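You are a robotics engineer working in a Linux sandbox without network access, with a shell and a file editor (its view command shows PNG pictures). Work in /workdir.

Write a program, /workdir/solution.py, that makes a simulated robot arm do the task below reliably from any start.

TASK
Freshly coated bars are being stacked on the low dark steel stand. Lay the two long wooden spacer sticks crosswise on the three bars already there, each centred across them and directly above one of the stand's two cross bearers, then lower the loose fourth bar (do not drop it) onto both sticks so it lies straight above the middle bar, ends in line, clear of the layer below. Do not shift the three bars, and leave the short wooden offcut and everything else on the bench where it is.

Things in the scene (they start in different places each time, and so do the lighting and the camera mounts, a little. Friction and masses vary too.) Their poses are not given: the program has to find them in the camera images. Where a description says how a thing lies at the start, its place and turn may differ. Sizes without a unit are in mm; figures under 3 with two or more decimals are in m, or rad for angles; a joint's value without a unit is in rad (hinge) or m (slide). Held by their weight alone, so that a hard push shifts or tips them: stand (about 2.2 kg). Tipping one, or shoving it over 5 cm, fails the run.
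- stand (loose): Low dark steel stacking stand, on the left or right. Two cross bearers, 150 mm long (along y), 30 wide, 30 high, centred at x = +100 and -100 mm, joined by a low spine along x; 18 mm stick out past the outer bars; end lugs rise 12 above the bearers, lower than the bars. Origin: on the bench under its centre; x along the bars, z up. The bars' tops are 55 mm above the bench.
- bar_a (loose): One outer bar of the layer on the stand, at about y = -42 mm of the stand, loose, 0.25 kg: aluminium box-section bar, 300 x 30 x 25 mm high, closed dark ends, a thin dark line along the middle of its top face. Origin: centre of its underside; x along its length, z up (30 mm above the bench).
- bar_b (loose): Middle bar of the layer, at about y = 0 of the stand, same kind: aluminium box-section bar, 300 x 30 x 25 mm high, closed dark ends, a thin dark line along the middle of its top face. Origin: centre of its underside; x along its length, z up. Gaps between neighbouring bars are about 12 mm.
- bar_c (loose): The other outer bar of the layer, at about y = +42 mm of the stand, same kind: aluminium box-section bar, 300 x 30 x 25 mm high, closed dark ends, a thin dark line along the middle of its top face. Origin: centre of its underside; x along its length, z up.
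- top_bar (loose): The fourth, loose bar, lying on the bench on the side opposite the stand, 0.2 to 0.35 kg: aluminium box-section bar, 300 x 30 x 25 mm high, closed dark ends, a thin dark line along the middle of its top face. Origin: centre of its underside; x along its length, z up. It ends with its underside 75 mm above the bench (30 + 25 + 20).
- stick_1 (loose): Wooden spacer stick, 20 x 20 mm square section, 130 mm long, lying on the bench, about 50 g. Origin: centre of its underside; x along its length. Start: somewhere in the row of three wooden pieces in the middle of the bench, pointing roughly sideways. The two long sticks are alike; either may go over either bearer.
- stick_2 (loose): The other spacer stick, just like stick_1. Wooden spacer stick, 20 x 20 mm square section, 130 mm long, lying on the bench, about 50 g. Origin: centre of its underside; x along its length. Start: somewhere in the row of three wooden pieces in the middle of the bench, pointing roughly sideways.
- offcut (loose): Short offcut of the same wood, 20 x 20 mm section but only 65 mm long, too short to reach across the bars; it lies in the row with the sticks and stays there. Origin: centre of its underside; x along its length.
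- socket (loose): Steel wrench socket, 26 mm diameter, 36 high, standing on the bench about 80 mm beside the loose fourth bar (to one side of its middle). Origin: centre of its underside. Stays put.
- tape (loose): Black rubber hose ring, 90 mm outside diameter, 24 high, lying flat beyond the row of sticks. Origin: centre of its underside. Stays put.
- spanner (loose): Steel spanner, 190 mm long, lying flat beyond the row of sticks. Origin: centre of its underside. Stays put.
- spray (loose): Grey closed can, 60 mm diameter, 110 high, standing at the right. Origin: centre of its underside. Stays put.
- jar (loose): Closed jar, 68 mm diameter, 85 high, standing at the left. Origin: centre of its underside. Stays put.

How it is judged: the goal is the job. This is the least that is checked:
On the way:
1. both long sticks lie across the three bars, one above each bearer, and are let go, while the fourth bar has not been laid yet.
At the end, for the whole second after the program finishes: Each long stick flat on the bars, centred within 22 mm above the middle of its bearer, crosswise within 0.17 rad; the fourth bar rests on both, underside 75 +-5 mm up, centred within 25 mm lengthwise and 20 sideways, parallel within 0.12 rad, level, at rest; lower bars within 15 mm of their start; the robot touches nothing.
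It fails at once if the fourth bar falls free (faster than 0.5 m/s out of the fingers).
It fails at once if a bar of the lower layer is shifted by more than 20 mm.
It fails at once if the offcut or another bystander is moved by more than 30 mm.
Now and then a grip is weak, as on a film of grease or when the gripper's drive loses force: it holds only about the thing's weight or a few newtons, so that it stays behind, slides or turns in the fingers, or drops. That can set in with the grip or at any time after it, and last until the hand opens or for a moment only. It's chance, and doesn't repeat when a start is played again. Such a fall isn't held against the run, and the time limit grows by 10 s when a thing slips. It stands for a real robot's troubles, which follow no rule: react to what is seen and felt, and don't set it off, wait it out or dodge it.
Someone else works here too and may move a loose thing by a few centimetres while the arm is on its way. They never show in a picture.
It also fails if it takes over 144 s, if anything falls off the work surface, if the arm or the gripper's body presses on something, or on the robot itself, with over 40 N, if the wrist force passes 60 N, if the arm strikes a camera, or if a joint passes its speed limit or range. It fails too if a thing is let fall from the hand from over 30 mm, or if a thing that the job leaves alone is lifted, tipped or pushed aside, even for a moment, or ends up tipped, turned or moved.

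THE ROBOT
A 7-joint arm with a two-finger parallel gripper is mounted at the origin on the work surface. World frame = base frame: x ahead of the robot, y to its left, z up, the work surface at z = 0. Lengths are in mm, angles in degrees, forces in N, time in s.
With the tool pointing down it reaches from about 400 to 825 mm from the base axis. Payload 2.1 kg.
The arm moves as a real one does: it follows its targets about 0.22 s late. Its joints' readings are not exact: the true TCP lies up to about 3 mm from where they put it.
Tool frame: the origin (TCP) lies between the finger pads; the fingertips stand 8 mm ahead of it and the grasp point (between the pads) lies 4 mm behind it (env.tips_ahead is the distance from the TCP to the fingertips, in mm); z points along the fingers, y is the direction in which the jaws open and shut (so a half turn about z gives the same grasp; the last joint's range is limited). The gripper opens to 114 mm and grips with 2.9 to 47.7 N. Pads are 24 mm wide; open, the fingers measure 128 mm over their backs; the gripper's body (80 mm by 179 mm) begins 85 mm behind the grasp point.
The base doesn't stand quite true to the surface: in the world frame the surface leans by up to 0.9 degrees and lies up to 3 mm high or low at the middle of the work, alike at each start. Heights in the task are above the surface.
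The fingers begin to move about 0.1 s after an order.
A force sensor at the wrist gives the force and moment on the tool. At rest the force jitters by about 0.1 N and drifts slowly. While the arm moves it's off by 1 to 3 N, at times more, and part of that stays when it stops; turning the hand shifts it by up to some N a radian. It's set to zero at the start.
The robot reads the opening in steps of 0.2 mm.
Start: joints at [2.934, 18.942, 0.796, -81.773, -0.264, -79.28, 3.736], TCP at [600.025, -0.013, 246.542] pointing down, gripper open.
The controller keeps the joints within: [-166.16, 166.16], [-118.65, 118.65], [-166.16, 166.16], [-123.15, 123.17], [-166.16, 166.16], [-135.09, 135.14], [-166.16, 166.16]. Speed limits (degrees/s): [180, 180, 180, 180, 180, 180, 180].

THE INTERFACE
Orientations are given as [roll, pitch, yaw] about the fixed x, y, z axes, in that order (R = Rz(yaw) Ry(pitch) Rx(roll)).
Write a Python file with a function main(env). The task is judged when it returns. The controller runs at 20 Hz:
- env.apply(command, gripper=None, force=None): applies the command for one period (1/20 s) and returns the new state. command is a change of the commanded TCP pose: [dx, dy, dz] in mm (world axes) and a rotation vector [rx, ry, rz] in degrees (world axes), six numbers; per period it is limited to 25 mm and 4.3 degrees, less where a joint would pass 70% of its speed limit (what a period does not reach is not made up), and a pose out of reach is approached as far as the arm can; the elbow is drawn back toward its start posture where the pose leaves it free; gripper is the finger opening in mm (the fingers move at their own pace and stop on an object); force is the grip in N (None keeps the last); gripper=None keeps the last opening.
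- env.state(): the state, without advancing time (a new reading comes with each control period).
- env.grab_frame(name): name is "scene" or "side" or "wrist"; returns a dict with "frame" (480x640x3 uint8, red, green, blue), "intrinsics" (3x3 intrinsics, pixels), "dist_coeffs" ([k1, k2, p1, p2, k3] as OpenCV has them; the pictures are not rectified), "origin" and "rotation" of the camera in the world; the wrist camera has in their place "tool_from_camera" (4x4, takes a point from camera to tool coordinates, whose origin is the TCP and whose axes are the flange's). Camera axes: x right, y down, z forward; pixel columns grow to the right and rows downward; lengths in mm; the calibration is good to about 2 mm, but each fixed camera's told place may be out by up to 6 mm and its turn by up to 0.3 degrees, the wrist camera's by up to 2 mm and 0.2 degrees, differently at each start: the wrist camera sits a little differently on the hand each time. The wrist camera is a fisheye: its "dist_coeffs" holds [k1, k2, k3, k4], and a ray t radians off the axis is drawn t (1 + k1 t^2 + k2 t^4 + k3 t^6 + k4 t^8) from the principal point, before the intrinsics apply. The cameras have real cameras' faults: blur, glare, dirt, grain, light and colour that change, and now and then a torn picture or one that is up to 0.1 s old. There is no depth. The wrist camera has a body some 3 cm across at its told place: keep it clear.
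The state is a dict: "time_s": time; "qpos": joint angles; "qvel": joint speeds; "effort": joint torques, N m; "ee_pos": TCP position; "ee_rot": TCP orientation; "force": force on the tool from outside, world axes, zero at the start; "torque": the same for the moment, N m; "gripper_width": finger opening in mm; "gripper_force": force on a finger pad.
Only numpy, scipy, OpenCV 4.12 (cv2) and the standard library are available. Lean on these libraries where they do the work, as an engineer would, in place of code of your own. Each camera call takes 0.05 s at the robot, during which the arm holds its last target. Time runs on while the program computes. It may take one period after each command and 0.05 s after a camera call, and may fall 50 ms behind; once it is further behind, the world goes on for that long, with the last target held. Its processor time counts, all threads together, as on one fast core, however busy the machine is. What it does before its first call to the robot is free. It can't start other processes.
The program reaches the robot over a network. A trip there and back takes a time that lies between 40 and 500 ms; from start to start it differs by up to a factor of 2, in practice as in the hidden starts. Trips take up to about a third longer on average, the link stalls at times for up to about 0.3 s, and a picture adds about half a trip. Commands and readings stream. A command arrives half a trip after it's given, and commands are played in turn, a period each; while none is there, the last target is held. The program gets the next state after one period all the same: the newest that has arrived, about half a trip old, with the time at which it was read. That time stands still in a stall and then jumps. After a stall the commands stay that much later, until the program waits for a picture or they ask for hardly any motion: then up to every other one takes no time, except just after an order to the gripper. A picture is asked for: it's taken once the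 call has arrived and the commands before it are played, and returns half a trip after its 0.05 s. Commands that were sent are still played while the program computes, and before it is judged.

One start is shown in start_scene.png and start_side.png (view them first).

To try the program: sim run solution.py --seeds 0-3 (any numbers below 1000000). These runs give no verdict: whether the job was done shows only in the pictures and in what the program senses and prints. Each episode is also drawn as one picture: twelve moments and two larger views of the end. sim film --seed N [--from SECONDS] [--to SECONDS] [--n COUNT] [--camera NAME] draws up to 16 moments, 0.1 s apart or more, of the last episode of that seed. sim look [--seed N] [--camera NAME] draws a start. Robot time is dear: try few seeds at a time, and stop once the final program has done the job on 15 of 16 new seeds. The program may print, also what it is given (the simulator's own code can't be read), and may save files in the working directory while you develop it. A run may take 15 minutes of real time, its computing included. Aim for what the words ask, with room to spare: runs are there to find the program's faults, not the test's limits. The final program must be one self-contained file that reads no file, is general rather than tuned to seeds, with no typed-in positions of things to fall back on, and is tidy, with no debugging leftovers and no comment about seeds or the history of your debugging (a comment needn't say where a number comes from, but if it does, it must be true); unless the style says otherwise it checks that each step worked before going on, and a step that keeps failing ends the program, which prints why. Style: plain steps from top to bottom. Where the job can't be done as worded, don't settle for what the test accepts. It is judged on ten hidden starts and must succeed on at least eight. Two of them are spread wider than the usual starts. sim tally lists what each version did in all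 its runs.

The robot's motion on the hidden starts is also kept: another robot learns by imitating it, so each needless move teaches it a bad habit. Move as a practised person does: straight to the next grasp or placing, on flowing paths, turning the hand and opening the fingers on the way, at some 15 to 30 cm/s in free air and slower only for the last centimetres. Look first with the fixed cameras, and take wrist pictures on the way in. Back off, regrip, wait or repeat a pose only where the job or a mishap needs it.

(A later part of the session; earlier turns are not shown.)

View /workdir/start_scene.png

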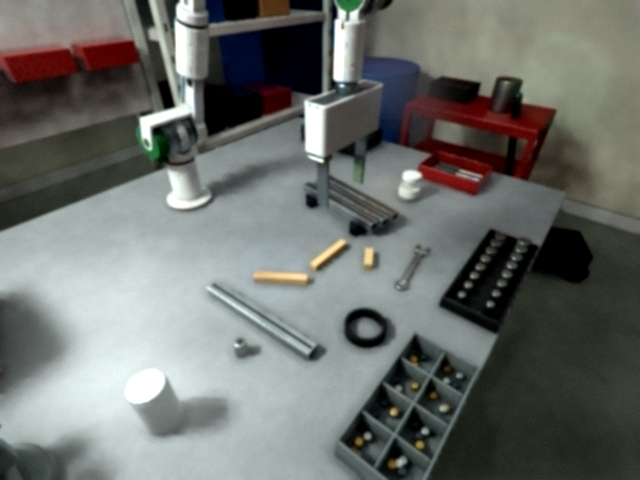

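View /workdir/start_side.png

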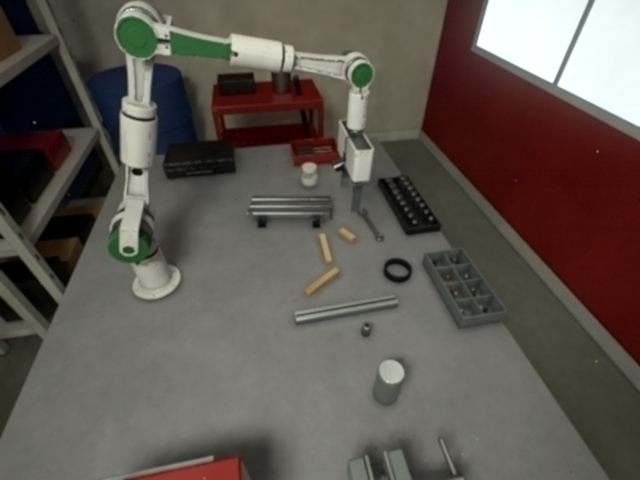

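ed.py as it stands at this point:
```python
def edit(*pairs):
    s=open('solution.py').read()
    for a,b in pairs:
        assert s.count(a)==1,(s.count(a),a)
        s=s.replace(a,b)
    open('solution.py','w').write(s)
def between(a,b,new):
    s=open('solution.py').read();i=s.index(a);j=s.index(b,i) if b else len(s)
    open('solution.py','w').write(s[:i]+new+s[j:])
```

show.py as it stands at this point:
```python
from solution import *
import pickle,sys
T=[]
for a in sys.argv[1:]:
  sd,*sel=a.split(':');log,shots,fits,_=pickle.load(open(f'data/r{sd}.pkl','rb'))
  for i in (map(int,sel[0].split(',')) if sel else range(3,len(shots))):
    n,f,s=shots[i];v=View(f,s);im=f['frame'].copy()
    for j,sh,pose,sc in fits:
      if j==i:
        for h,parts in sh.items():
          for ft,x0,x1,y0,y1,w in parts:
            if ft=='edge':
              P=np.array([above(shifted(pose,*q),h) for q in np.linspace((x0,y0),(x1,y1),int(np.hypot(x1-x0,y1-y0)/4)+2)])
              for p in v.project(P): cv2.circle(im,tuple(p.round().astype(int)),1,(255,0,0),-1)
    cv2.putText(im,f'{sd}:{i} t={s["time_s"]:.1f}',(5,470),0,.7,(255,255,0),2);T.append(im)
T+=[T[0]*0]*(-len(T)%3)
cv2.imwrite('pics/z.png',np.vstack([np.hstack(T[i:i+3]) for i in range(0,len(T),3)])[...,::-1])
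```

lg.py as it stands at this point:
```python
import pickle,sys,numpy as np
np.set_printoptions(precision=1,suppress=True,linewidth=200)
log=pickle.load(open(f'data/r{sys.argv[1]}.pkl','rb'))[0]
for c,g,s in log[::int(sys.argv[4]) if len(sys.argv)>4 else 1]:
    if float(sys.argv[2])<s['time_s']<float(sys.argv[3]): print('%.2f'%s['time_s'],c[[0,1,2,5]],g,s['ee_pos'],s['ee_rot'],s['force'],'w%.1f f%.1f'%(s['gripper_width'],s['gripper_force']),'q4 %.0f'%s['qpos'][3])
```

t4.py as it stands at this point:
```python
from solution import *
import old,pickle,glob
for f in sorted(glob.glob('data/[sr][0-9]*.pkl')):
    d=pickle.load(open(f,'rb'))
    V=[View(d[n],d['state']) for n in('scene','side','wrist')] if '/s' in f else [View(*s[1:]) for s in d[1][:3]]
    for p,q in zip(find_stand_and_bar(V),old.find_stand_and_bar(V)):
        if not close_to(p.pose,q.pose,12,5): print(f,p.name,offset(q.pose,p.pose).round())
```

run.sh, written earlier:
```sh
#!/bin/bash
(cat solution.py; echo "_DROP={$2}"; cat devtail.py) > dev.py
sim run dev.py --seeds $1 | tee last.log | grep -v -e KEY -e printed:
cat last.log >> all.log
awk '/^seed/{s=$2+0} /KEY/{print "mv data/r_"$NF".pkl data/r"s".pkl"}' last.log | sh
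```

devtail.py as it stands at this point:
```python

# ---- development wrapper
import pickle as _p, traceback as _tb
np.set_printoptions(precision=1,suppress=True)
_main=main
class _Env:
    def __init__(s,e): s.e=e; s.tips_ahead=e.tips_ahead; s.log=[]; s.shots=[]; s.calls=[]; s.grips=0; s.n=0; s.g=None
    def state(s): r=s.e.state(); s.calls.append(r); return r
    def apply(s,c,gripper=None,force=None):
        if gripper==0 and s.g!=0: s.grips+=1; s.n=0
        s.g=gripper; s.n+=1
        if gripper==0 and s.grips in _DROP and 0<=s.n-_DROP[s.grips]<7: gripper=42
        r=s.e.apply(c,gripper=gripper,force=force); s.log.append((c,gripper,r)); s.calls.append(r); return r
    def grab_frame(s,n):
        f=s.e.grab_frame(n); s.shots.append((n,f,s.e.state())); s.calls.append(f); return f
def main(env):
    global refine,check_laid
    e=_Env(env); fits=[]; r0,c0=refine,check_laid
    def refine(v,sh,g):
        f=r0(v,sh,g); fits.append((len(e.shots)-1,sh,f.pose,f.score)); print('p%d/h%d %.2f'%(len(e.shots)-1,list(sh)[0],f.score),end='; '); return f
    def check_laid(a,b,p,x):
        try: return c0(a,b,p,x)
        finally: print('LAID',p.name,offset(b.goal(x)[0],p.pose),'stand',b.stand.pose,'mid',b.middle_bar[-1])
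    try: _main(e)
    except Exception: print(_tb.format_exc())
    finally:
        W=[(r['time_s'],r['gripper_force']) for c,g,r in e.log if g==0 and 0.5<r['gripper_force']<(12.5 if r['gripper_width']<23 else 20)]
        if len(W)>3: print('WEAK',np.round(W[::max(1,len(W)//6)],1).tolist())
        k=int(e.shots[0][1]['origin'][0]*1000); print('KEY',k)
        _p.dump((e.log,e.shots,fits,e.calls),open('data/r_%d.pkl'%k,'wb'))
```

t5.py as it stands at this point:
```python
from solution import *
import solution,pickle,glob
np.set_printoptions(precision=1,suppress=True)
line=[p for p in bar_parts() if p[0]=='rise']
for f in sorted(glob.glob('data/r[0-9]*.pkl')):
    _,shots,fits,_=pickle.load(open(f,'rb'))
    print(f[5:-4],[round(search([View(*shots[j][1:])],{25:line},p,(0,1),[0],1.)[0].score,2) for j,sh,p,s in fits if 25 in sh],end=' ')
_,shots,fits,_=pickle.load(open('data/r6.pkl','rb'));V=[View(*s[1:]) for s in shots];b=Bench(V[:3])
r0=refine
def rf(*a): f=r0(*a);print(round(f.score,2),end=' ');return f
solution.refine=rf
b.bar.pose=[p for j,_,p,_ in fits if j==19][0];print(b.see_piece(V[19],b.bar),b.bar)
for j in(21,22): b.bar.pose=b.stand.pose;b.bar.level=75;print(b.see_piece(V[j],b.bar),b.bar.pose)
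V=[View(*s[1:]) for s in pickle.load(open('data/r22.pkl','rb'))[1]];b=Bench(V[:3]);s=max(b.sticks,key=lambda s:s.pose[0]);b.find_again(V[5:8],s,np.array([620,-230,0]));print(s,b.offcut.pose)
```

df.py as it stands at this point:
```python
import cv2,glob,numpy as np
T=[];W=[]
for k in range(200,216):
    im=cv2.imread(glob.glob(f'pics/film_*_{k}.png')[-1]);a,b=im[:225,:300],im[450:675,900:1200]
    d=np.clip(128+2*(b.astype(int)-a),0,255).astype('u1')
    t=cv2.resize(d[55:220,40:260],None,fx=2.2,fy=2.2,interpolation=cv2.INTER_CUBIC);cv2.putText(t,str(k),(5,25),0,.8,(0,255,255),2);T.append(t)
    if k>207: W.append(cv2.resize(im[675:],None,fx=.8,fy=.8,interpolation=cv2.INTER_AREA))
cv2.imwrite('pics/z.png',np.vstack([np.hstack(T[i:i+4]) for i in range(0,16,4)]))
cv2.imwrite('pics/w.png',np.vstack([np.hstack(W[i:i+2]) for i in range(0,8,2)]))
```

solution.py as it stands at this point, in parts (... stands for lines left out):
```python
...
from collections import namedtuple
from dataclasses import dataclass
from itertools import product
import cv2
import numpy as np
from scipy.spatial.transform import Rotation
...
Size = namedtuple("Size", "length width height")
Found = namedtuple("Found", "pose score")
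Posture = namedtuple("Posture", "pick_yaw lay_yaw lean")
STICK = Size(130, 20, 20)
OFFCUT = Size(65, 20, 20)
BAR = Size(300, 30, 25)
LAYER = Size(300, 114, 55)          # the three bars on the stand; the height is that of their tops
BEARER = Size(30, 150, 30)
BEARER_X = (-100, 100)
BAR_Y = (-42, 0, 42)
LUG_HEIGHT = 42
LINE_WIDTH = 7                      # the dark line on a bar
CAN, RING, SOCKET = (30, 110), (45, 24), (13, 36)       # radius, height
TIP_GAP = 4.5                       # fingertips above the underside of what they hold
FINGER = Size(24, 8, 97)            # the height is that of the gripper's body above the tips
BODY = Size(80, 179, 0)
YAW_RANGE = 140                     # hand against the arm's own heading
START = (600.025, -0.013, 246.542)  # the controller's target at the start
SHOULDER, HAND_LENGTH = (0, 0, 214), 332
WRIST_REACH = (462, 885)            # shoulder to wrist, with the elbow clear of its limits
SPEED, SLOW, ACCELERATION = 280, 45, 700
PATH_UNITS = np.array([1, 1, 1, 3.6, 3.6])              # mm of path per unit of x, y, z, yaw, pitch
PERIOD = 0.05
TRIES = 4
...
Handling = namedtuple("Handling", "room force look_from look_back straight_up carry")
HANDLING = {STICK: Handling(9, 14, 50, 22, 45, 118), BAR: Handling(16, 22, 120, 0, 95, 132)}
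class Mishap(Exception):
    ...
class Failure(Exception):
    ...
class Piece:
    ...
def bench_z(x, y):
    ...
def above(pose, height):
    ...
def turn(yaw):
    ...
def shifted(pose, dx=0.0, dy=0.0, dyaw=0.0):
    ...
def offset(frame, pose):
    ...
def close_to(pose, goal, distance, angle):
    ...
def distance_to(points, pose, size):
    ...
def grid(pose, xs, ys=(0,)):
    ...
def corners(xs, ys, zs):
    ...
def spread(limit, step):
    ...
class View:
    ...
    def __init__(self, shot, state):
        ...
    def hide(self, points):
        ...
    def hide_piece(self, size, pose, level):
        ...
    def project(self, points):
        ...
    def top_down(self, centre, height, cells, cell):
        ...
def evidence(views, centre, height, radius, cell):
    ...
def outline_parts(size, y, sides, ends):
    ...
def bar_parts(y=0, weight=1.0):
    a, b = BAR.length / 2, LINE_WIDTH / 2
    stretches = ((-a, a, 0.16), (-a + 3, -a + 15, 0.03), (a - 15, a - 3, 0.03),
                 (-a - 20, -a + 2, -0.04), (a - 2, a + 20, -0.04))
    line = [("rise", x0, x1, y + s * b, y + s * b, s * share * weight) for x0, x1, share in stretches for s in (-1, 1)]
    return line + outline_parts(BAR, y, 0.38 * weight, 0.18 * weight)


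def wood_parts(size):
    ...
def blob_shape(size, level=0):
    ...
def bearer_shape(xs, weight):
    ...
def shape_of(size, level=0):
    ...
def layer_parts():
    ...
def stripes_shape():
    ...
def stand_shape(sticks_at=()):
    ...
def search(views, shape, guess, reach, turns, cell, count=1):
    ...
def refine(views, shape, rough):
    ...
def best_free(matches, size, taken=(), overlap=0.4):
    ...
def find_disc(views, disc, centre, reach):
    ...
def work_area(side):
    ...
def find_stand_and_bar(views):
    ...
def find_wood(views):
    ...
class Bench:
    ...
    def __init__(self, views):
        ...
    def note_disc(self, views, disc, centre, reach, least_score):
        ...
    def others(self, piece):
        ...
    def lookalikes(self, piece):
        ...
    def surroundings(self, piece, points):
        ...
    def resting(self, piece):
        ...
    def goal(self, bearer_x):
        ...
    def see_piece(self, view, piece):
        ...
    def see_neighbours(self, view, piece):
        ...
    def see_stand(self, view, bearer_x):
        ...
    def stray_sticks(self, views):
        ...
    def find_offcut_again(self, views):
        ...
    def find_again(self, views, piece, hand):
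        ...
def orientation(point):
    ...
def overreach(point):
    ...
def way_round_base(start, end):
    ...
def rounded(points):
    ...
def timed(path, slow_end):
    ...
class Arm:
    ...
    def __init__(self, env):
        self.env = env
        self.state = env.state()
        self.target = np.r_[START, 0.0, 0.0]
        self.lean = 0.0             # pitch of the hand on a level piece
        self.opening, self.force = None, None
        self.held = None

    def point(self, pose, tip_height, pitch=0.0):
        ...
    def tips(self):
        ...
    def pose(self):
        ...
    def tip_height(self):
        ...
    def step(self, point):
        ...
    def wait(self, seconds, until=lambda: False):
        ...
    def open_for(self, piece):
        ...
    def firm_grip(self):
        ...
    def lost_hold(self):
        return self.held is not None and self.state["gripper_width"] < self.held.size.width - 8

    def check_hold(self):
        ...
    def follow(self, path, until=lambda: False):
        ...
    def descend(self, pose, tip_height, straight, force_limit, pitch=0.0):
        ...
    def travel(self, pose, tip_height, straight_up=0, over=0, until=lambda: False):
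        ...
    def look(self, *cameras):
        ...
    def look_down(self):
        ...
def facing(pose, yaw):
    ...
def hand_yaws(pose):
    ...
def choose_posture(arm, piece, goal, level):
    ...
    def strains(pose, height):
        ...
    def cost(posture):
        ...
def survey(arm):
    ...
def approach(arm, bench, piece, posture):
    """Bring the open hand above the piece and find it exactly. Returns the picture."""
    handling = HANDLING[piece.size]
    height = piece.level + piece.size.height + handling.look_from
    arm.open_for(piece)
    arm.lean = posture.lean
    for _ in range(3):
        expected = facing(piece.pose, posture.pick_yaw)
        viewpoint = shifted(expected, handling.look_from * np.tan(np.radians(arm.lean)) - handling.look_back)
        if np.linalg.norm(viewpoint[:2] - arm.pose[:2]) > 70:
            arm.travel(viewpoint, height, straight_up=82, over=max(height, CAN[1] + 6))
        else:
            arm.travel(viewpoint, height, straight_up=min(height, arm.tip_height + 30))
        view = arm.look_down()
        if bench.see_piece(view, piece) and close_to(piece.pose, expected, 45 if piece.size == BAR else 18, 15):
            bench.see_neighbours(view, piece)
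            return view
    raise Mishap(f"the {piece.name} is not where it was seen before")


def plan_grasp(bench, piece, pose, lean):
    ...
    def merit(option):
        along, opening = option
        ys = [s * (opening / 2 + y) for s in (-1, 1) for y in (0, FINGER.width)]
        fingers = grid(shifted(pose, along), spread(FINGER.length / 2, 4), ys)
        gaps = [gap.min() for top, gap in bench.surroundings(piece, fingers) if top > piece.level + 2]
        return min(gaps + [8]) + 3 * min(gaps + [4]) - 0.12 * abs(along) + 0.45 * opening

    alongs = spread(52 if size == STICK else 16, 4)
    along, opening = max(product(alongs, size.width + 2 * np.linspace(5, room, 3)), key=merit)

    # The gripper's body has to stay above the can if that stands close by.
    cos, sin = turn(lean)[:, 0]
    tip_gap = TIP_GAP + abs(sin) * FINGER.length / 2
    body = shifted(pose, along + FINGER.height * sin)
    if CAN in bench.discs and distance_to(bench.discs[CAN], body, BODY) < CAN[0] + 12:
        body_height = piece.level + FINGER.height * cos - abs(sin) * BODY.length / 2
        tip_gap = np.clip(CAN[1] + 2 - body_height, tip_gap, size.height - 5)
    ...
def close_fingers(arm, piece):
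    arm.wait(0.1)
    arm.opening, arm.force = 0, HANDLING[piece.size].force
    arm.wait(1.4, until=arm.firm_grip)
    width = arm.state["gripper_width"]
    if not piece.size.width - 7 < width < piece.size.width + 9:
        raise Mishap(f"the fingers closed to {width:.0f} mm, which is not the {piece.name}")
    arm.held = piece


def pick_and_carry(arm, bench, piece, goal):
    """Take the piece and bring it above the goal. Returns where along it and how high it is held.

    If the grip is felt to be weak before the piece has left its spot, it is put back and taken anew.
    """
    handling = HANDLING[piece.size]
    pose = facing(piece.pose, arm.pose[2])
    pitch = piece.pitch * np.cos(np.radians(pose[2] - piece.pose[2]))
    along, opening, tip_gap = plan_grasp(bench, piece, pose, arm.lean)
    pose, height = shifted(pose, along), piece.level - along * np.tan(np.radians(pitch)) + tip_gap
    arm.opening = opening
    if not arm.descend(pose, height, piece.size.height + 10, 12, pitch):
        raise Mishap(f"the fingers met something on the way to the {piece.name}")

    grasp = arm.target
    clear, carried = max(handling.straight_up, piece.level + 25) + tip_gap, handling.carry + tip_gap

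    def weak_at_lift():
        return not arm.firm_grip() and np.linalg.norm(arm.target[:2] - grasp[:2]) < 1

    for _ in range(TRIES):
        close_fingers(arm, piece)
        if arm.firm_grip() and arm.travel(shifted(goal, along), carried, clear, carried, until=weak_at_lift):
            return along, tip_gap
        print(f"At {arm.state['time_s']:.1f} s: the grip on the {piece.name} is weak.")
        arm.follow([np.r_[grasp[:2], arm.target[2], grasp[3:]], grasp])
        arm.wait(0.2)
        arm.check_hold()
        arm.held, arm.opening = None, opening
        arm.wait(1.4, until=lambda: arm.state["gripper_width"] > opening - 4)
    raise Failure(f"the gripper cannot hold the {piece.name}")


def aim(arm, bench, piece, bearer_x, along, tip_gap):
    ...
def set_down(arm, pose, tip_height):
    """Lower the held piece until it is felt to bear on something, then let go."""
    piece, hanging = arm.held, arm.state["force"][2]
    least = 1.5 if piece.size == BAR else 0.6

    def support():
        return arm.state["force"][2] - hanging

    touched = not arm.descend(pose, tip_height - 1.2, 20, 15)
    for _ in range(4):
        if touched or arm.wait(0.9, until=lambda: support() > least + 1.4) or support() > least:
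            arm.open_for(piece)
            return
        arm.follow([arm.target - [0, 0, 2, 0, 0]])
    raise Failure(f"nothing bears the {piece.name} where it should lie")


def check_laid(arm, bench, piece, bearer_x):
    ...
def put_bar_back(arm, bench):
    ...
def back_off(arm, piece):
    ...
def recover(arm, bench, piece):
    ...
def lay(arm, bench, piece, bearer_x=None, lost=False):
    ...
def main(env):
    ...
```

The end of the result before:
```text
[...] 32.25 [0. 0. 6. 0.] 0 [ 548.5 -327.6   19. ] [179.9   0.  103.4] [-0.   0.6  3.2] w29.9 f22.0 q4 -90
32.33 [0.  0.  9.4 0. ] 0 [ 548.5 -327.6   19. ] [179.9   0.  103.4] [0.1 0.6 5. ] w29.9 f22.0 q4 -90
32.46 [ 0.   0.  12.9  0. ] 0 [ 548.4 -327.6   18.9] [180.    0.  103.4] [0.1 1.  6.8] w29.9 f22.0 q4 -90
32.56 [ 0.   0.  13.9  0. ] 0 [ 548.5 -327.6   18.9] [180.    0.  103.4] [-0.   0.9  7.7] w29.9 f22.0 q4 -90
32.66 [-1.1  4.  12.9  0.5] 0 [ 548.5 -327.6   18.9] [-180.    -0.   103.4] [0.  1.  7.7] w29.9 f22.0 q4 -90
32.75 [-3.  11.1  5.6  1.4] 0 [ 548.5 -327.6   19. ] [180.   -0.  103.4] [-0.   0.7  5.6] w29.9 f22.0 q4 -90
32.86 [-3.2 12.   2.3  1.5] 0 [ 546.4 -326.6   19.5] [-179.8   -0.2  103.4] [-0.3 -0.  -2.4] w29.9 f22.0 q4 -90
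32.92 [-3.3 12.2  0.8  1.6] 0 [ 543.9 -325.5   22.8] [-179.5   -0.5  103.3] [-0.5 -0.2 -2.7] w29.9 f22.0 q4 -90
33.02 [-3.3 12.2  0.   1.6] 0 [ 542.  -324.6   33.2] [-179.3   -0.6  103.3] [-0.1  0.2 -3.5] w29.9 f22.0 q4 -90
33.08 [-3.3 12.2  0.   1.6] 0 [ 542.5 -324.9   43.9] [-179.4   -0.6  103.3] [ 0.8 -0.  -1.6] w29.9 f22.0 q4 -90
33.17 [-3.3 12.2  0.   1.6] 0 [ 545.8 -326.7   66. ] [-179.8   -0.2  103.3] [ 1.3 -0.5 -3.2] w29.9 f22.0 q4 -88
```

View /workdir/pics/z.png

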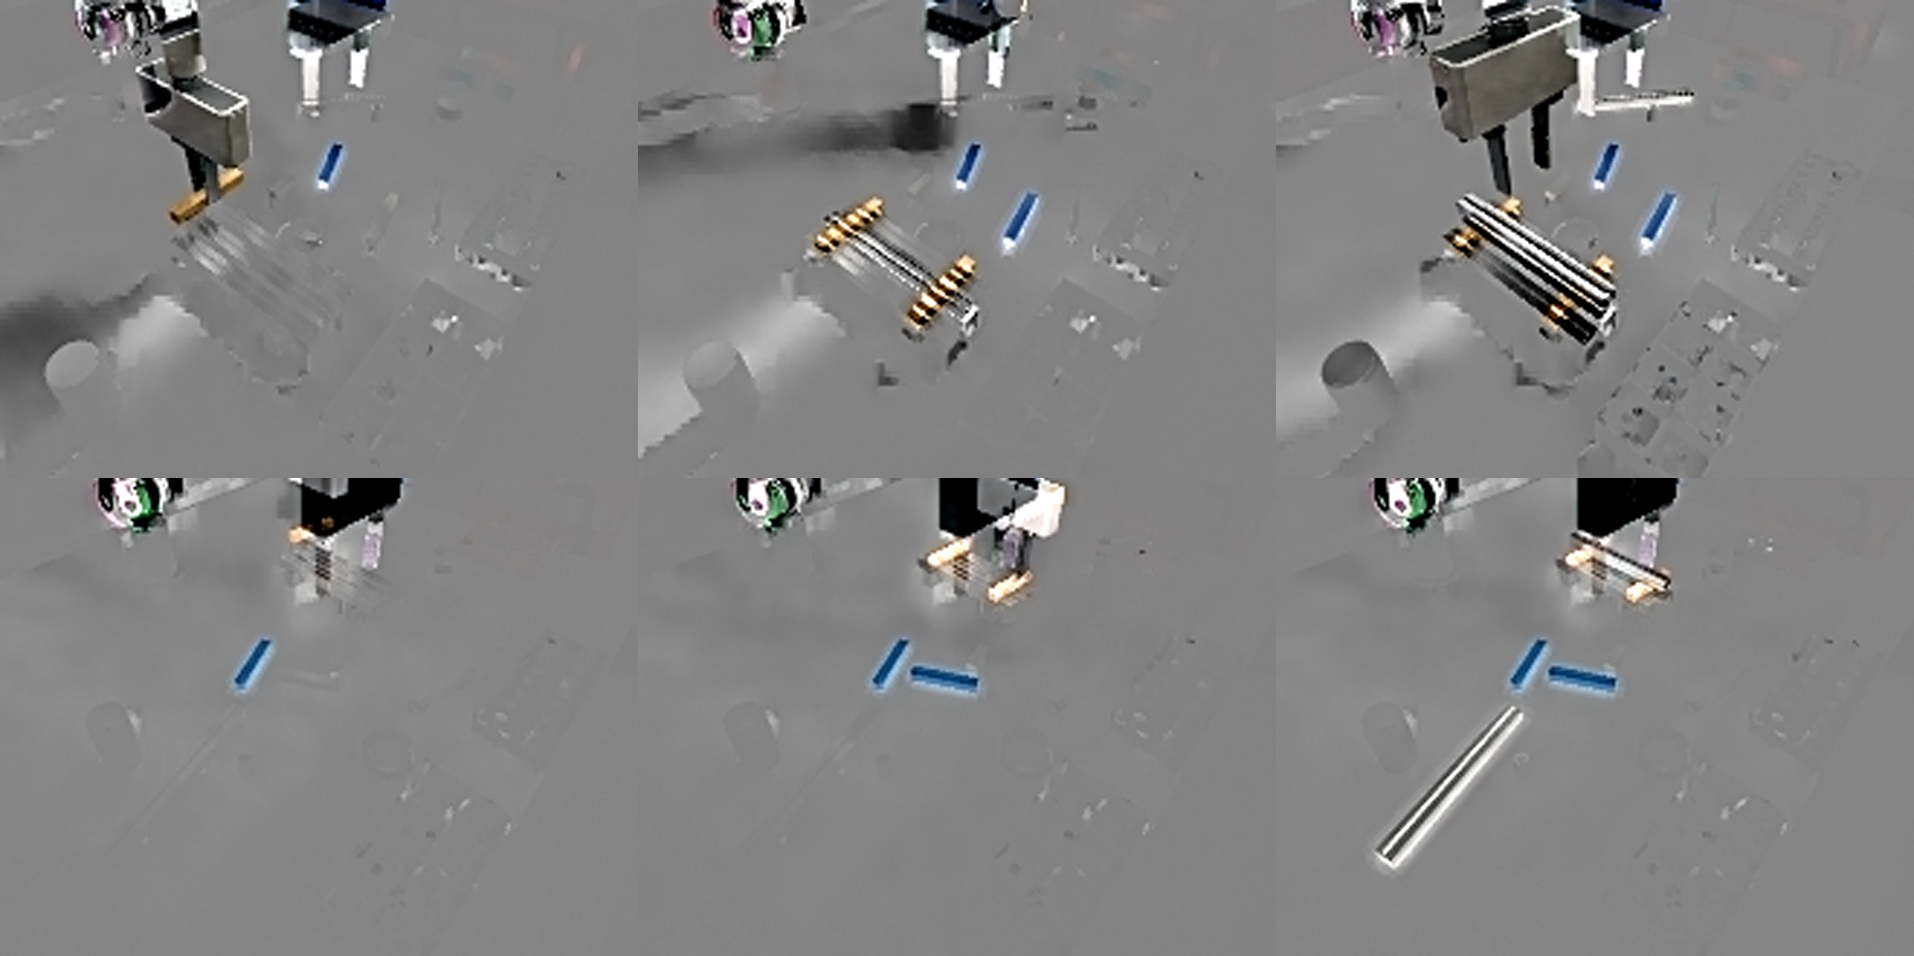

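```bash
cd /workdir; python3 - <<'E'
from ed import *
edit(('''        arm.follow([np.r_[grasp[:2], arm.target[2], grasp[3:]], grasp])
        arm.wait(0.2)
        arm.check_hold()
''','''        lower_again(arm, grasp, piece.size.height - tip_gap)
'''),
('''def pick_and_carry(''','''def lower_again(arm, grasp, depth):
    """Go back down to a grasp that reached `depth` below the top of the piece.

    If the piece has slid out, the fingers have shut above it. So the hold is checked while they
    are still too high to press hard on it.
    """
    brink = np.r_[grasp[:2], min(arm.target[2], grasp[2] + depth - 2), grasp[3:]]
    arm.follow([brink])
    arm.wait(0.9, until=arm.lost_hold)
    arm.check_hold()
    arm.follow([grasp])
    arm.wait(0.2)


def pick_and_carry('''),
('''    for _ in range(4):
        if touched or arm.wait(0.9, until=lambda: support() > least + 1.4) or support() > least:
            arm.open_for(piece)
            return
        arm.follow([arm.target - [0, 0, 2, 0, 0]])
    raise Failure(f"nothing bears the {piece.name} where it should lie")
''','''    touched = touched or bears()
    for _ in range(3 if piece.size == BAR else 1):      # with a stick, lower would put the fingertips on the bars
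        if not touched:
            arm.follow([arm.target - [0, 0, 1.5, 0, 0]])
            touched = bears()
    arm.check_hold()
    if not touched and piece.size == BAR:
        raise Failure("nothing bears the bar where it should lie")
    arm.open_for(piece)             # a loosely held stick may be too light to feel; the next picture tells
'''),
('''    touched = not arm.descend(''','''    def bears():
        return arm.wait(0.9, until=lambda: support() > least + 1.4) or support() > least

    touched = not arm.descend('''),
('''    arm.open_for(piece)
    arm.wait(0.3)
    arm.travel(arm.pose, max''','''    if arm.lost_hold():
        arm.held = None
        arm.follow([arm.target + [0, 0, 8, 0, 0]])      # the shut fingers may stand on the piece
    arm.open_for(piece)
    arm.wait(0.3)
    arm.travel(arm.pose, max'''))
s=open('devtail.py').read()
s=s.replace("        r=s.e.apply","""        if gripper==0 and -s.grips in _DROP and s.n>=_DROP[-s.grips][0]:
            force=2.9
            if s.n<_DROP[-s.grips][1]: gripper=_DROP[-s.grips][2]
        r=s.e.apply""")
open('devtail.py','w').write(s)
E
./run.sh 209 "-1:(11,0,0),-3:(11,33,22),-5:(15,0,0)"; ./run.sh 25 "-3:(15,42,33)"; sim tally | tail -2
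```

```text
seed 209: ran (62.88 s, 2.17 s of it while the program computed)
  peaks (forces smoothed over 0.04 s; joint_speed as a share of its limit): {'wrist_N': 12.86, 'joint_speed': 0.35}
    p3/h20 0.69; At 8.4 s: the grip on the stick is weak.
    p4/h55 0.31; p5/h75 0.49; LAID stick [-2. -0.  0.] stand [ 584.2 -297.8  -10.8] mid [-2.  1.  0.]
    p6/h20 0.73; At 24.8 s: the grip on the stick is weak.
    At 25.9 s: the stick slipped out of the fingers.
    p10/h20 0.74; p11/h55 0.42; p11/h55 0.42; p12/h75 0.49; LAID stick [-1. -2.  0.] stand [ 583.5 -296.6  -10.8] mid [0. 0. 0.]
    p13/h25 0.50; At 48.7 s: the grip on the bar is weak.
    p14/h55 0.18; p14/h55 0.18; p15/h100 0.60; LAID bar [ 2. -0.  0.] stand [ 584.9 -299.9  -10.8] mid [0. 0. 0.]
    Both sticks and the fourth bar are laid.
    WEAK [[8.2, 2.9], [8.9, 2.9], [9.5, 2.9], [10.1, 2.9], [48.8, 2.9], [49.4, 2.9], [50.1, 2.9]]
seed 209 drawn, picture: /workdir/pics/film_71_209.png
1 run
seed 25: ran (70.13 s, 4.09 s of it while the program computed)
  peaks (forces smoothed over 0.04 s; joint_speed as a share of its limit): {'wrist_N': 25.61, 'joint_speed': 0.52}
    p3/h20 0.75; p4/h55 0.43; p5/h75 0.51; LAID stick [-1.  0.  0.] stand [394.8 254.7  -3.1] mid [ 3.  -1.   0.4]
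    p6/h20 0.71; p7/h55 0.41; p7/h55 0.41; p8/h75 0.49; LAID stick [0. 0. 0.] stand [390.7 250.9  -2.7] mid [ 2. -1.  0.]
    p9/h25 0.56; At 33.6 s: the grip on the bar is weak.
    p10/h55 0.21; p10/h55 0.21; p11/h100 0.32; p12/h100 0.32; LAID bar [0. 0. 0.] stand [389.8 253.9  -2.7] mid [ 2. -1.  0.]
    At 47.6 s: the bar does not lie in its place.
    p16/h100 0.28; p17/h100 0.28; p18/h100 0.28; At 54.7 s: the bar is not where it was seen before.
    p22/h100 0.29; p23/h100 0.29; p24/h100 0.29; At 61.5 s: the bar is not where it was seen before.
    p28/h100 0.29; p29/h100 0.29; p30/h100 0.29; At 68.0 s: the bar is not where it was seen before.
    Stopped: the bar could not be laid in 4 tries.
    WEAK [[35.0, 2.3], [35.0, 2.8], [35.1, 3.1], [35.1, 3.1], [35.1, 3.3], [35.2, 3.8], [35.3, 4.3], [35.3, 4.4], [35.4, 4.5], [35.4, 4.5], [35.5, 4.6]]
seed 25 drawn, picture: /workdir/pics/film_72_25.png
1 run
version 17, dev.py: 1 runs, on seeds 25; peak wrist force 26 N, highest fall 0 mm, largest shift of a thing to be left alone 0 mm
The program as it stands hasn't run.
```

```bash
cd /workdir; python3 show.py 25:9,10,11; python3 lg.py 25 33.2 38.5 3 | cut -d']' -f1,2,4,5; python3 lg.py 25 42 45 4| cut -d']' -f1,2,4,5
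```

View /workdir/pics/z.png

```text
33.35 [0.  0.  2.3 0. ] 33 [ 547.2 -318.8   18.8] [0.  0.7 4.1] w29.9 f22.0 q4 -91
33.47 [0.  0.  5.1 0. ] 33 [ 547.1 -318.9   18.7] [0.3 0.5 5.8] w30.1 f2.9 q4 -91
33.63 [0.  0.  1.6 0. ] 33 [ 545.6 -318.4   17.3] [0.2 0.2 0.2] w32.7 f0.0 q4 -91
33.81 [ 0.  0. -2.  0.] 33 [ 545.5 -318.5   17.1] [0.4 0.1 0.4] w33.1 f0.0 q4 -91
33.95 [ 0.   0.  -3.4  0. ] 33 [ 545.3 -318.    18.5] [ 0.8  0.1 -0.2] w33.1 f0.2 q4 -91
34.10 [ 0.   0.  -0.5  0. ] 33 [ 544.  -317.2   25.5] [-0.2  0.7 -0.4] w33.1 f0.0 q4 -91
34.25 [0. 0. 0. 0.] 33 [ 545.4 -318.4   37.7] [0.7 0.3 0.8] w33.1 f0.0 q4 -91
34.30 [0. 0. 0. 0.] 0 [ 545.9 -318.6   40.4] [ 0.4 -0.2  0.9] w33.1 f0.0 q4 -91
34.53 [0. 0. 0. 0.] 0 [ 546.4 -318.7   41.2] [ 0.1 -0.   0.3] w33.1 f0.0 q4 -90
34.70 [0. 0. 0. 0.] 0 [ 548.9 -319.8   33.5] [-0.1  0.1  0.9] w33.1 f0.0 q4 -91
34.83 [0. 0. 0. 0.] 0 [ 546.6 -318.7   29.5] [0.1 0.  0.3] w33.1 f0.0 q4 -91
34.99 [0. 0. 0. 0.] 0 [ 546.1 -318.3   28.1] [-0.3  0.1  3.2] w24.5 f2.3 q4 -91
35.06 [ 0.   0.  -1.9  0. ] 0 [ 546.1 -318.3   28. ] [-1.   1.2  4.8] w24.5 f3.1 q4 -91
35.29 [ 0.   0.  -0.4  0. ] 0 [ 546.1 -318.4   28. ] [-1.6  1.7  7.3] w24.5 f4.3 q4 -91
35.42 [0. 0. 0. 0.] 0 [ 546.2 -318.4   27.9] [-1.7  1.9  7.8] w24.5 f4.5 q4 -91
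35.58 [0. 0. 0. 0.] 62.0 [ 546.3 -318.5   27.9] [-1.4  1.9  8.6] w24.5 f4.8 q4 -91
35.73 [0. 0. 0. 0.] 62.0 [ 546.3 -318.5   27.9] [-2.4  2.5 11.7] w24.7 f6.4 q4 -91
35.89 [0. 0. 0. 0.] 62.0 [ 547.3 -319.2   27.6] [-3.9  4.  22.7] w24.7 f11.5 q4 -91
36.00 [0. 0. 0. 0.] 62.0 [ 548.  -319.7   27.6] [-4.1  4.3 25. ] w23.9 f18.4 q4 -91
36.03 [0. 0. 0. 0.] 62.0 [ 548.2 -319.8   27.6] [-4.   4.3 24.9] w23.9 f18.4 q4 -91
36.28 [0. 0. 0. 0.] 62.0 [ 548.4 -321.5   23.5] [-0.2 -1.1  1.6] w48.4 f0.9 q4 -91
36.49 [0. 0. 0. 0.] 62.0 [ 544.8 -319.2   17.8] [ 0.2 -0.2  0. ] w61.8 f0.1 q4 -92
36.66 [0. 0. 0. 0.] 0 [ 544.9 -319.    17.9] [-0.3  0.1  0.2] w62.0 f0.2 q4 -92
36.79 [0. 0. 0. 0.] 0 [ 545.  -319.1   17.8] [-0.5  0.   0.8] w62.0 f0.3 q4 -92
36.95 [0. 0. 0. 0.] 0 [ 545.3 -319.    17.8] [-0.3  0.   0.7] w62.0 f0.3 q4 -92
37.10 [0. 0. 0. 0.] 0 [ 545.4 -318.9   17.8] [-0.7 -0.1  1.1] w61.0 f0.3 q4 -92
37.25 [0. 0. 0. 0.] 0 [ 545.8 -318.5   17.7] [-0.4  0.1  0.9] w44.1 f0.3 q4 -92
37.38 [0. 0. 0. 0.] 0 [ 546.  -318.3   17.7] [-0.5 -0.1  1.1] w27.4 f0.3 q4 -92
37.56 [0.  0.  1.3 0. ] 0 [ 546.6 -318.1   17.7] [ 0.  -0.1  1. ] w24.9 f22.0 q4 -92
37.68 [0.  0.  4.6 0. ] 0 [ 546.6 -318.    17.7] [ 0.1  0.  -0.3] w24.9 f21.9 q4 -92
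37.85 [0.  0.  9.8 0. ] 0 [ 547.1 -317.2   17.8] [ 0.   0.1 -2. ] w24.9 f21.9 q4 -92
37.98 [ 0.   0.  13.8  0. ] 0 [ 547.8 -316.    18.2] [ 0.6  0.5 -2. ] w24.9 f21.9 q4 -92
37.98 [-1.8  6.5 11.1 -1.2] 0 [ 547.8 -316.    18.2] [ 0.6  0.5 -2. ] w24.9 f21.9 q4 -92
38.29 [-3.  11.   2.9 -2. ] 0 [ 545.1 -317.5   22.3] [-0.2  0.  -2.6] w24.9 f21.9 q4 -92
38.44 [-3.  11.2  0.7 -2.1] 0 [ 545.3 -318.3   33.7] [ 0.7 -0.5 -1. ] w24.9 f21.9 q4 -91
42.36 [-0.1  0.3 -2.2  0. ] 0 [393.2 249.8 152.3] [-0.   0.3 -2.2] w24.9 f21.9 q4 -110
42.66 [-0.1  0.4 -6.4  0. ] 0 [393.1 249.8 152.3] [-0.  0. -2.] w24.9 f21.9 q4 -110
42.83 [ 0.   0.  -3.1  0. ] 0 [393.1 249.8 152.3] [ 0.   0.  -2.2] w24.9 f21.9 q4 -110
43.04 [ 0.   0.  -2.2  0. ] 0 [393.9 250.7 150.9] [-0.4 -0.4 -2.1] w24.9 f21.9 q4 -110
43.25 [ 0.   0.  -0.6  0. ] 0 [394.  252.7 138.4] [ 0.6  0.2 -2.1] w24.9 f21.9 q4 -111
43.45 [0. 0. 0. 0.] 0 [392.5 253.  118.5] [ 0.3  0.1 -2.1] w24.9 f21.9 q4 -112
43.63 [0. 0. 0. 0.] 0 [392.4 252.9 107. ] [ 0.1  0.1 -2.1] w24.9 f21.9 q4 -113
43.84 [0. 0. 0. 0.] 0 [392.3 252.8  97.8] [ 0.   0.8 -2.2] w24.9 f21.9 q4 -113
44.04 [0. 0. 0. 0.] 0 [392.5 252.9  94.9] [-0.3 -0.1 -0.8] w24.9 f21.9 q4 -113
44.25 [0. 0. 0. 0.] 62 [392.4 252.9  94.6] [-0.4  0.2  3. ] w24.9 f21.9 q4 -113
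44.45 [0.  0.  2.1 0. ] 90 [392.4 252.8  94.5] [-0.4  0.2  5.7] w24.9 f21.9 q4 -113
44.66 [0.  0.  6.4 0. ] 90 [392.4 252.8  94.5] [-0.5  0.1  5.9] w24.9 f21.9 q4 -113
44.87 [ 0.   0.  12.8  0. ] 90 [390.5 251.4  93.6] [-0.5  0.2  0.3] w31.2 f0.0 q4 -113
```

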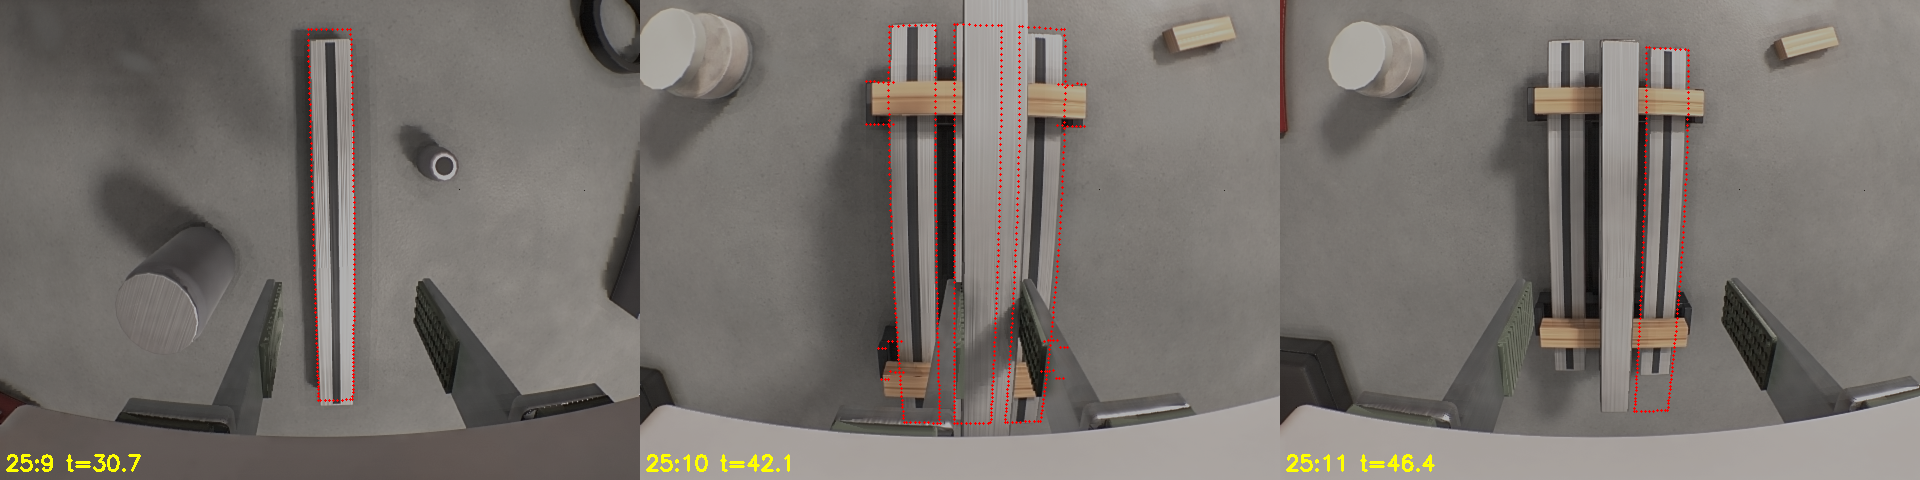

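```bash
cd /workdir; python3 - <<'E'
from ed import *
edit(('< self.held.size.width - 8','< self.held_width - 2.5'),
("        self.held = None\n\n    def point","        self.held, self.held_width = None, 0.0\n\n    def point"),
("    arm.held = piece\n","    arm.held, arm.held_width = piece, min(width, piece.size.width)\n"),
("CAN[1] + 2 - body_height","CAN[1] + 4 - body_height"),
("""((-a, a, 0.16), (-a + 3, -a + 15, 0.03), (a - 15, a - 3, 0.03),
                 (-a - 20, -a + 2, -0.04), (a - 2, a + 20, -0.04))""","""((-a, a, 0.15), (-a + 3, -a + 9, 0.04), (a - 9, a - 3, 0.04),
                 (-a - 8, -a + 2, -0.04), (a - 2, a + 8, -0.04))"""))
E
cat > t7.py <<'E'
from solution import *
import pickle,glob
m=[]
for f in sorted(glob.glob('data/r[0-9]*.pkl')):
    if f[6:-4] in('3','6'): continue
    _,shots,fits,_=pickle.load(open(f,'rb'))
    for j,sh,p,s in fits:
        h=list(sh)[0]
        if h in(25,100) and s>.4 or h==55:
            S=shape_of(BAR,h-25) if h!=55 else {**sh,55:layer_parts()};v=[View(*shots[j][1:])]
            g=refine(v,S,search(v,S,shifted(p,5,3,.7),55,spread(6,1.5),2.)[0].pose);m.append(g.score-s)
            if not close_to(g.pose,p,3.5,1): print(f,j,h,offset(p,g.pose).round(1))
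print(len(m),min(m),max(m))
E
python3 t7.py; python3 t4.py; ./run.sh 25 "-3:(15,42,33)"
```

```text
data/r102.pkl 10 55 [-4.  -0.1  0.3]
data/r102.pkl 10 55 [-4.  -0.1  0.3]
data/r25.pkl 9 25.0 [ 8.   0.  -0.1]
182 -0.033571839332580566 0.10151603817939758
data/r103.pkl stand [-2. 25. -1.]
seed 25: ran (54.26 s, 2.45 s of it while the program computed)
  peaks (forces smoothed over 0.04 s; joint_speed as a share of its limit): {'wrist_N': 9.95, 'joint_speed': 0.52}
    p3/h20 0.75; p4/h55 0.43; p5/h75 0.51; LAID stick [-1.  0.  0.] stand [394.8 254.7  -3.1] mid [ 3.  -1.   0.4]
    p6/h20 0.71; p7/h55 0.41; p7/h55 0.41; p8/h75 0.48; LAID stick [ 0.   0.  -0.4] stand [390.7 250.9  -2.7] mid [ 2. -1.  0.]
    p9/h25 0.56; At 33.5 s: the grip on the bar is weak.
    At 34.7 s: the bar slipped out of the fingers.
    p13/h25 0.60; p14/h55 0.22; p14/h55 0.21; p15/h100 0.64; LAID bar [2. 1. 0.] stand [391.8 253.8  -2.7] mid [ 2. -1.  0.]
    Both sticks and the fourth bar are laid.
    WEAK [[8.0, 11.5], [35.0, 2.9], [35.0, 1.1], [43.8, 1.5]]
seed 25 drawn, picture: /workdir/pics/film_73_25.png
1 run
```

```bash
cd /workdir; for r in 300-307 308-315; do sim run solution.py --seeds $r | grep -v -e drawn -e printed | sed 's/(forces smoothed.*limit)//'; done; sim tally | tail -2
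sed -i 's/range(200,216)/range(300,316)/; s/if k>207: W.append(.*/W.append(im[700:1050,100:520])/; s/np.hstack(W\[i:i+2\]) for i in range(0,8,2)/np.hstack(W[i:i+4]) for i in range(0,16,4)/' df.py; python3 df.py
```

View /workdir/pics/w.png

```text
seed 300: ran (41.17 s, 1.77 s of it while the program computed)
  peaks : {'wrist_N': 9.96, 'joint_speed': 0.4}; upsets: ['stick_1 was moved 15 mm at 3.8 s']
    Both sticks and the fourth bar are laid.
seed 301: ran (44.81 s, 1.79 s of it while the program computed)
  peaks : {'wrist_N': 7.93, 'joint_speed': 0.44}; upsets: ['stick_1 was moved 23 mm at 4.4 s']
    Both sticks and the fourth bar are laid.
seed 302: ran (49.95 s, 1.78 s of it while the program computed)
  peaks : {'wrist_N': 11.98, 'joint_speed': 0.37}; upsets: ['stick_1 was moved 35 mm at 4.4 s']
    At 22.3 s: the grip on the stick is weak.
    Both sticks and the fourth bar are laid.
seed 303: ran (42.32 s, 1.84 s of it while the program computed)
  peaks : {'wrist_N': 9.97, 'joint_speed': 0.34}
    Both sticks and the fourth bar are laid.
seed 304: ran (39.81 s, 1.94 s of it while the program computed)
  peaks : {'wrist_N': 9.72, 'joint_speed': 0.48}
    Both sticks and the fourth bar are laid.
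seed 305: ran (44.16 s, 1.86 s of it while the program computed)
  peaks : {'wrist_N': 12.66, 'joint_speed': 0.39}; upsets: ['stick_1 was moved 32 mm at 3.9 s']
    Both sticks and the fourth bar are laid.
seed 306: ran (44.39 s, 1.87 s of it while the program computed)
  peaks : {'wrist_N': 11.71, 'joint_speed': 0.41}; upsets: ['stick_1 was moved 31 mm at 4.3 s']
    Both sticks and the fourth bar are laid.
seed 307: ran (43.03 s, 1.9 s of it while the program computed)
  peaks : {'wrist_N': 11.38, 'joint_speed': 0.24}
    Both sticks and the fourth bar are laid.
8 run
seed 308: ran (38.36 s, 1.68 s of it while the program computed)
  peaks : {'wrist_N': 10.66, 'joint_speed': 0.38}; upsets: ['stick_1 was moved 21 mm at 3.3 s']
    Both sticks and the fourth bar are laid.
seed 309: ran (39.8 s, 1.8 s of it while the program computed)
  peaks : {'wrist_N': 9.9, 'joint_speed': 0.56}
    Both sticks and the fourth bar are laid.
seed 310: ran (54.57 s, 2.05 s of it while the program computed)
  peaks : {'wrist_N': 9.3, 'joint_speed': 0.33}
    At 8.4 s: the grip on the stick is weak.
    At 9.2 s: the stick slipped out of the fingers.
    Both sticks and the fourth bar are laid.
seed 311: ran (41.68 s, 1.71 s of it while the program computed)
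  peaks : {'wrist_N': 11.52, 'joint_speed': 0.43}
    Both sticks and the fourth bar are laid.
seed 312: ran (45.82 s, 1.91 s of it while the program computed)
  peaks : {'wrist_N': 10.43, 'joint_speed': 0.44}; upsets: ['stick_1 was moved 31 mm at 17.1 s']
    Both sticks and the fourth bar are laid.
seed 313: ran (48.33 s, 1.91 s of it while the program computed)
  peaks : {'wrist_N': 8.14, 'joint_speed': 0.34}; upsets: ['stick_1 was moved 16 mm at 4.6 s']
    At 9.1 s: the grip on the stick is weak.
    Both sticks and the fourth bar are laid.
seed 314: ran (45.0 s, 1.74 s of it while the program computed)
  peaks : {'wrist_N': 11.33, 'joint_speed': 0.27}; upsets: ['stick_1 was moved 18 mm at 4.2 s']
    Both sticks and the fourth bar are laid.
seed 315: ran (38.83 s, 1.77 s of it while the program computed)
  peaks : {'wrist_N': 7.84, 'joint_speed': 0.38}
    Both sticks and the fourth bar are laid.
8 run
version 18, dev.py: 1 runs, on seeds 25; peak wrist force 10 N, highest fall 0 mm, largest shift of a thing to be left alone 0 mm
version 19, solution.py as it stands: 16 runs, on seeds 300-315; peak wrist force 13 N, highest fall 0 mm, largest shift of a thing to be left alone 1 mm
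```

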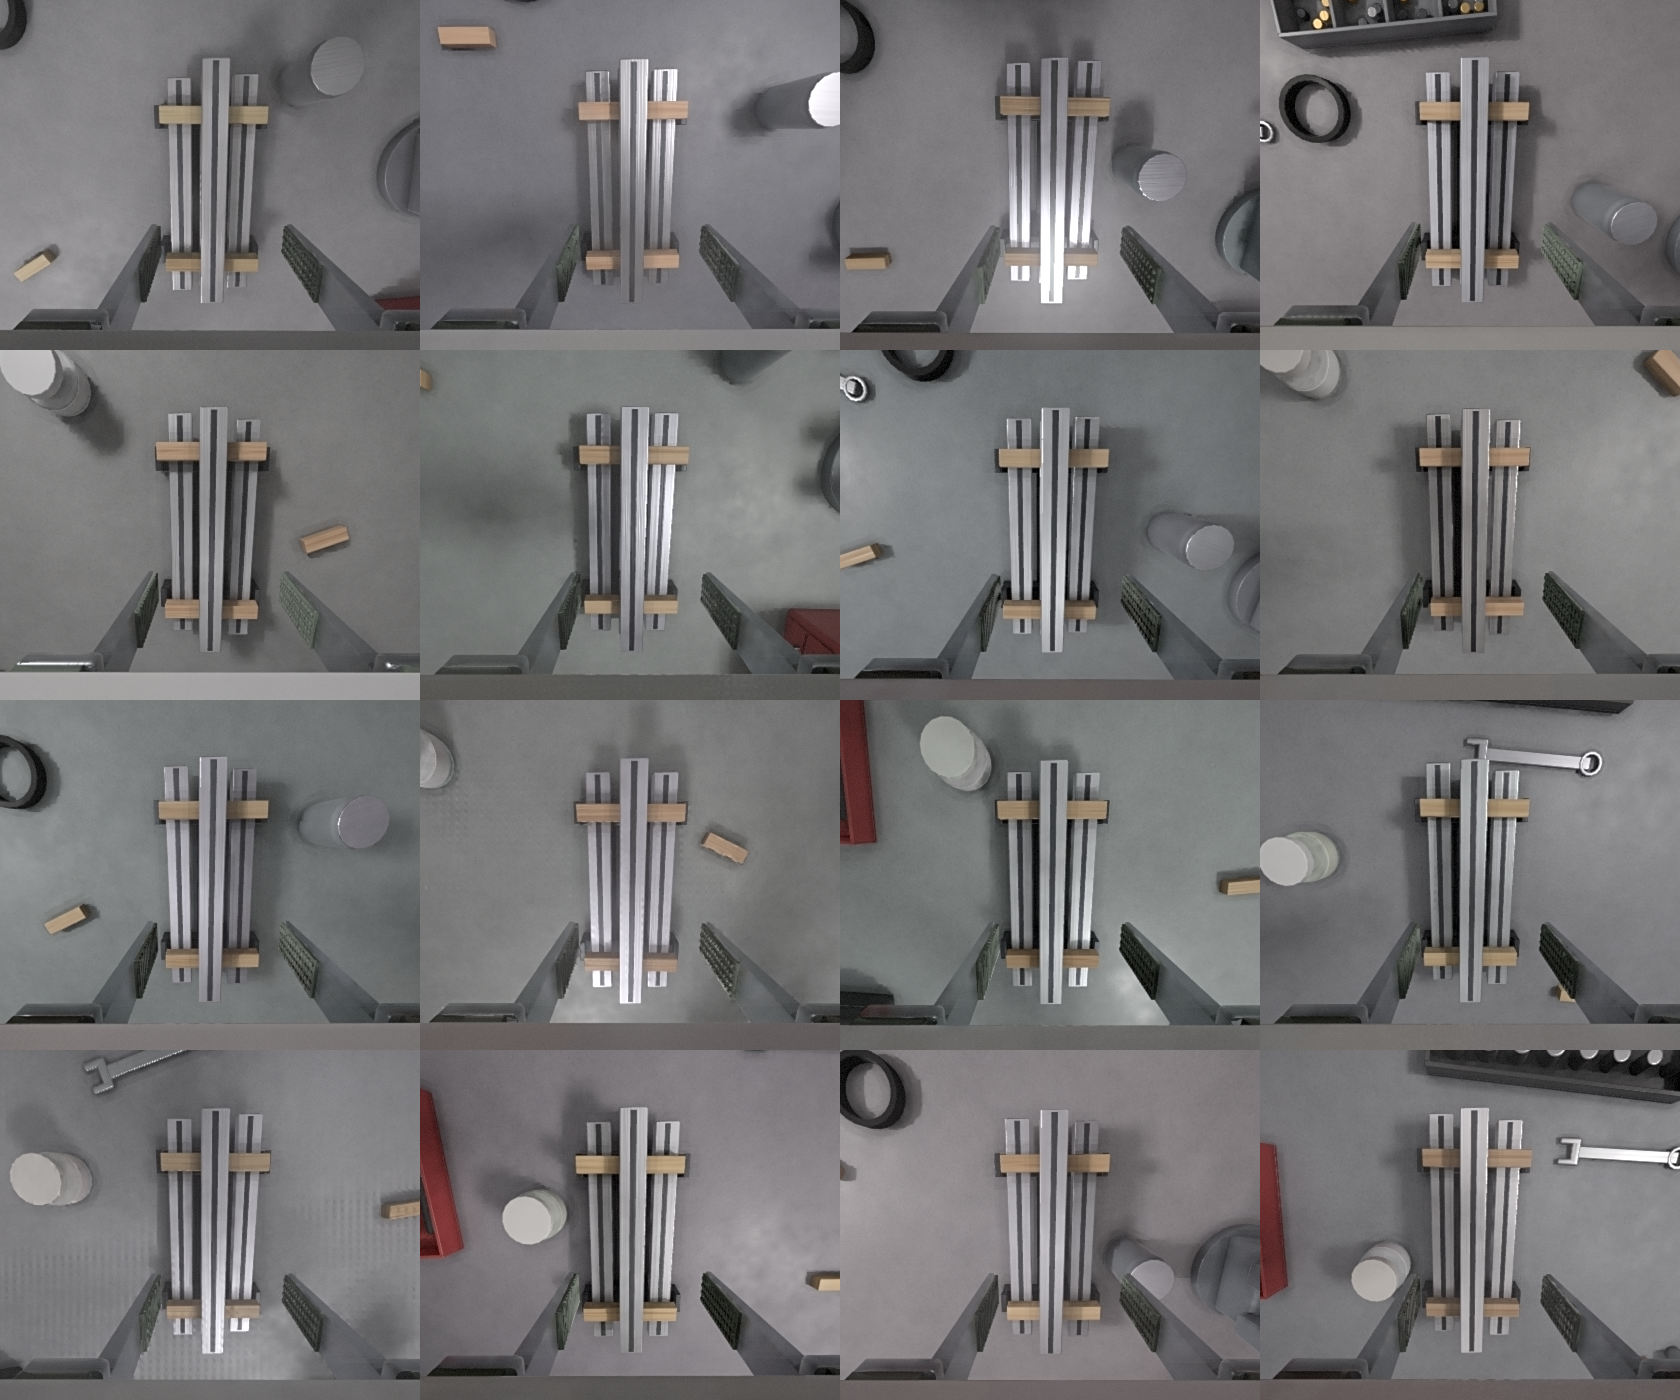

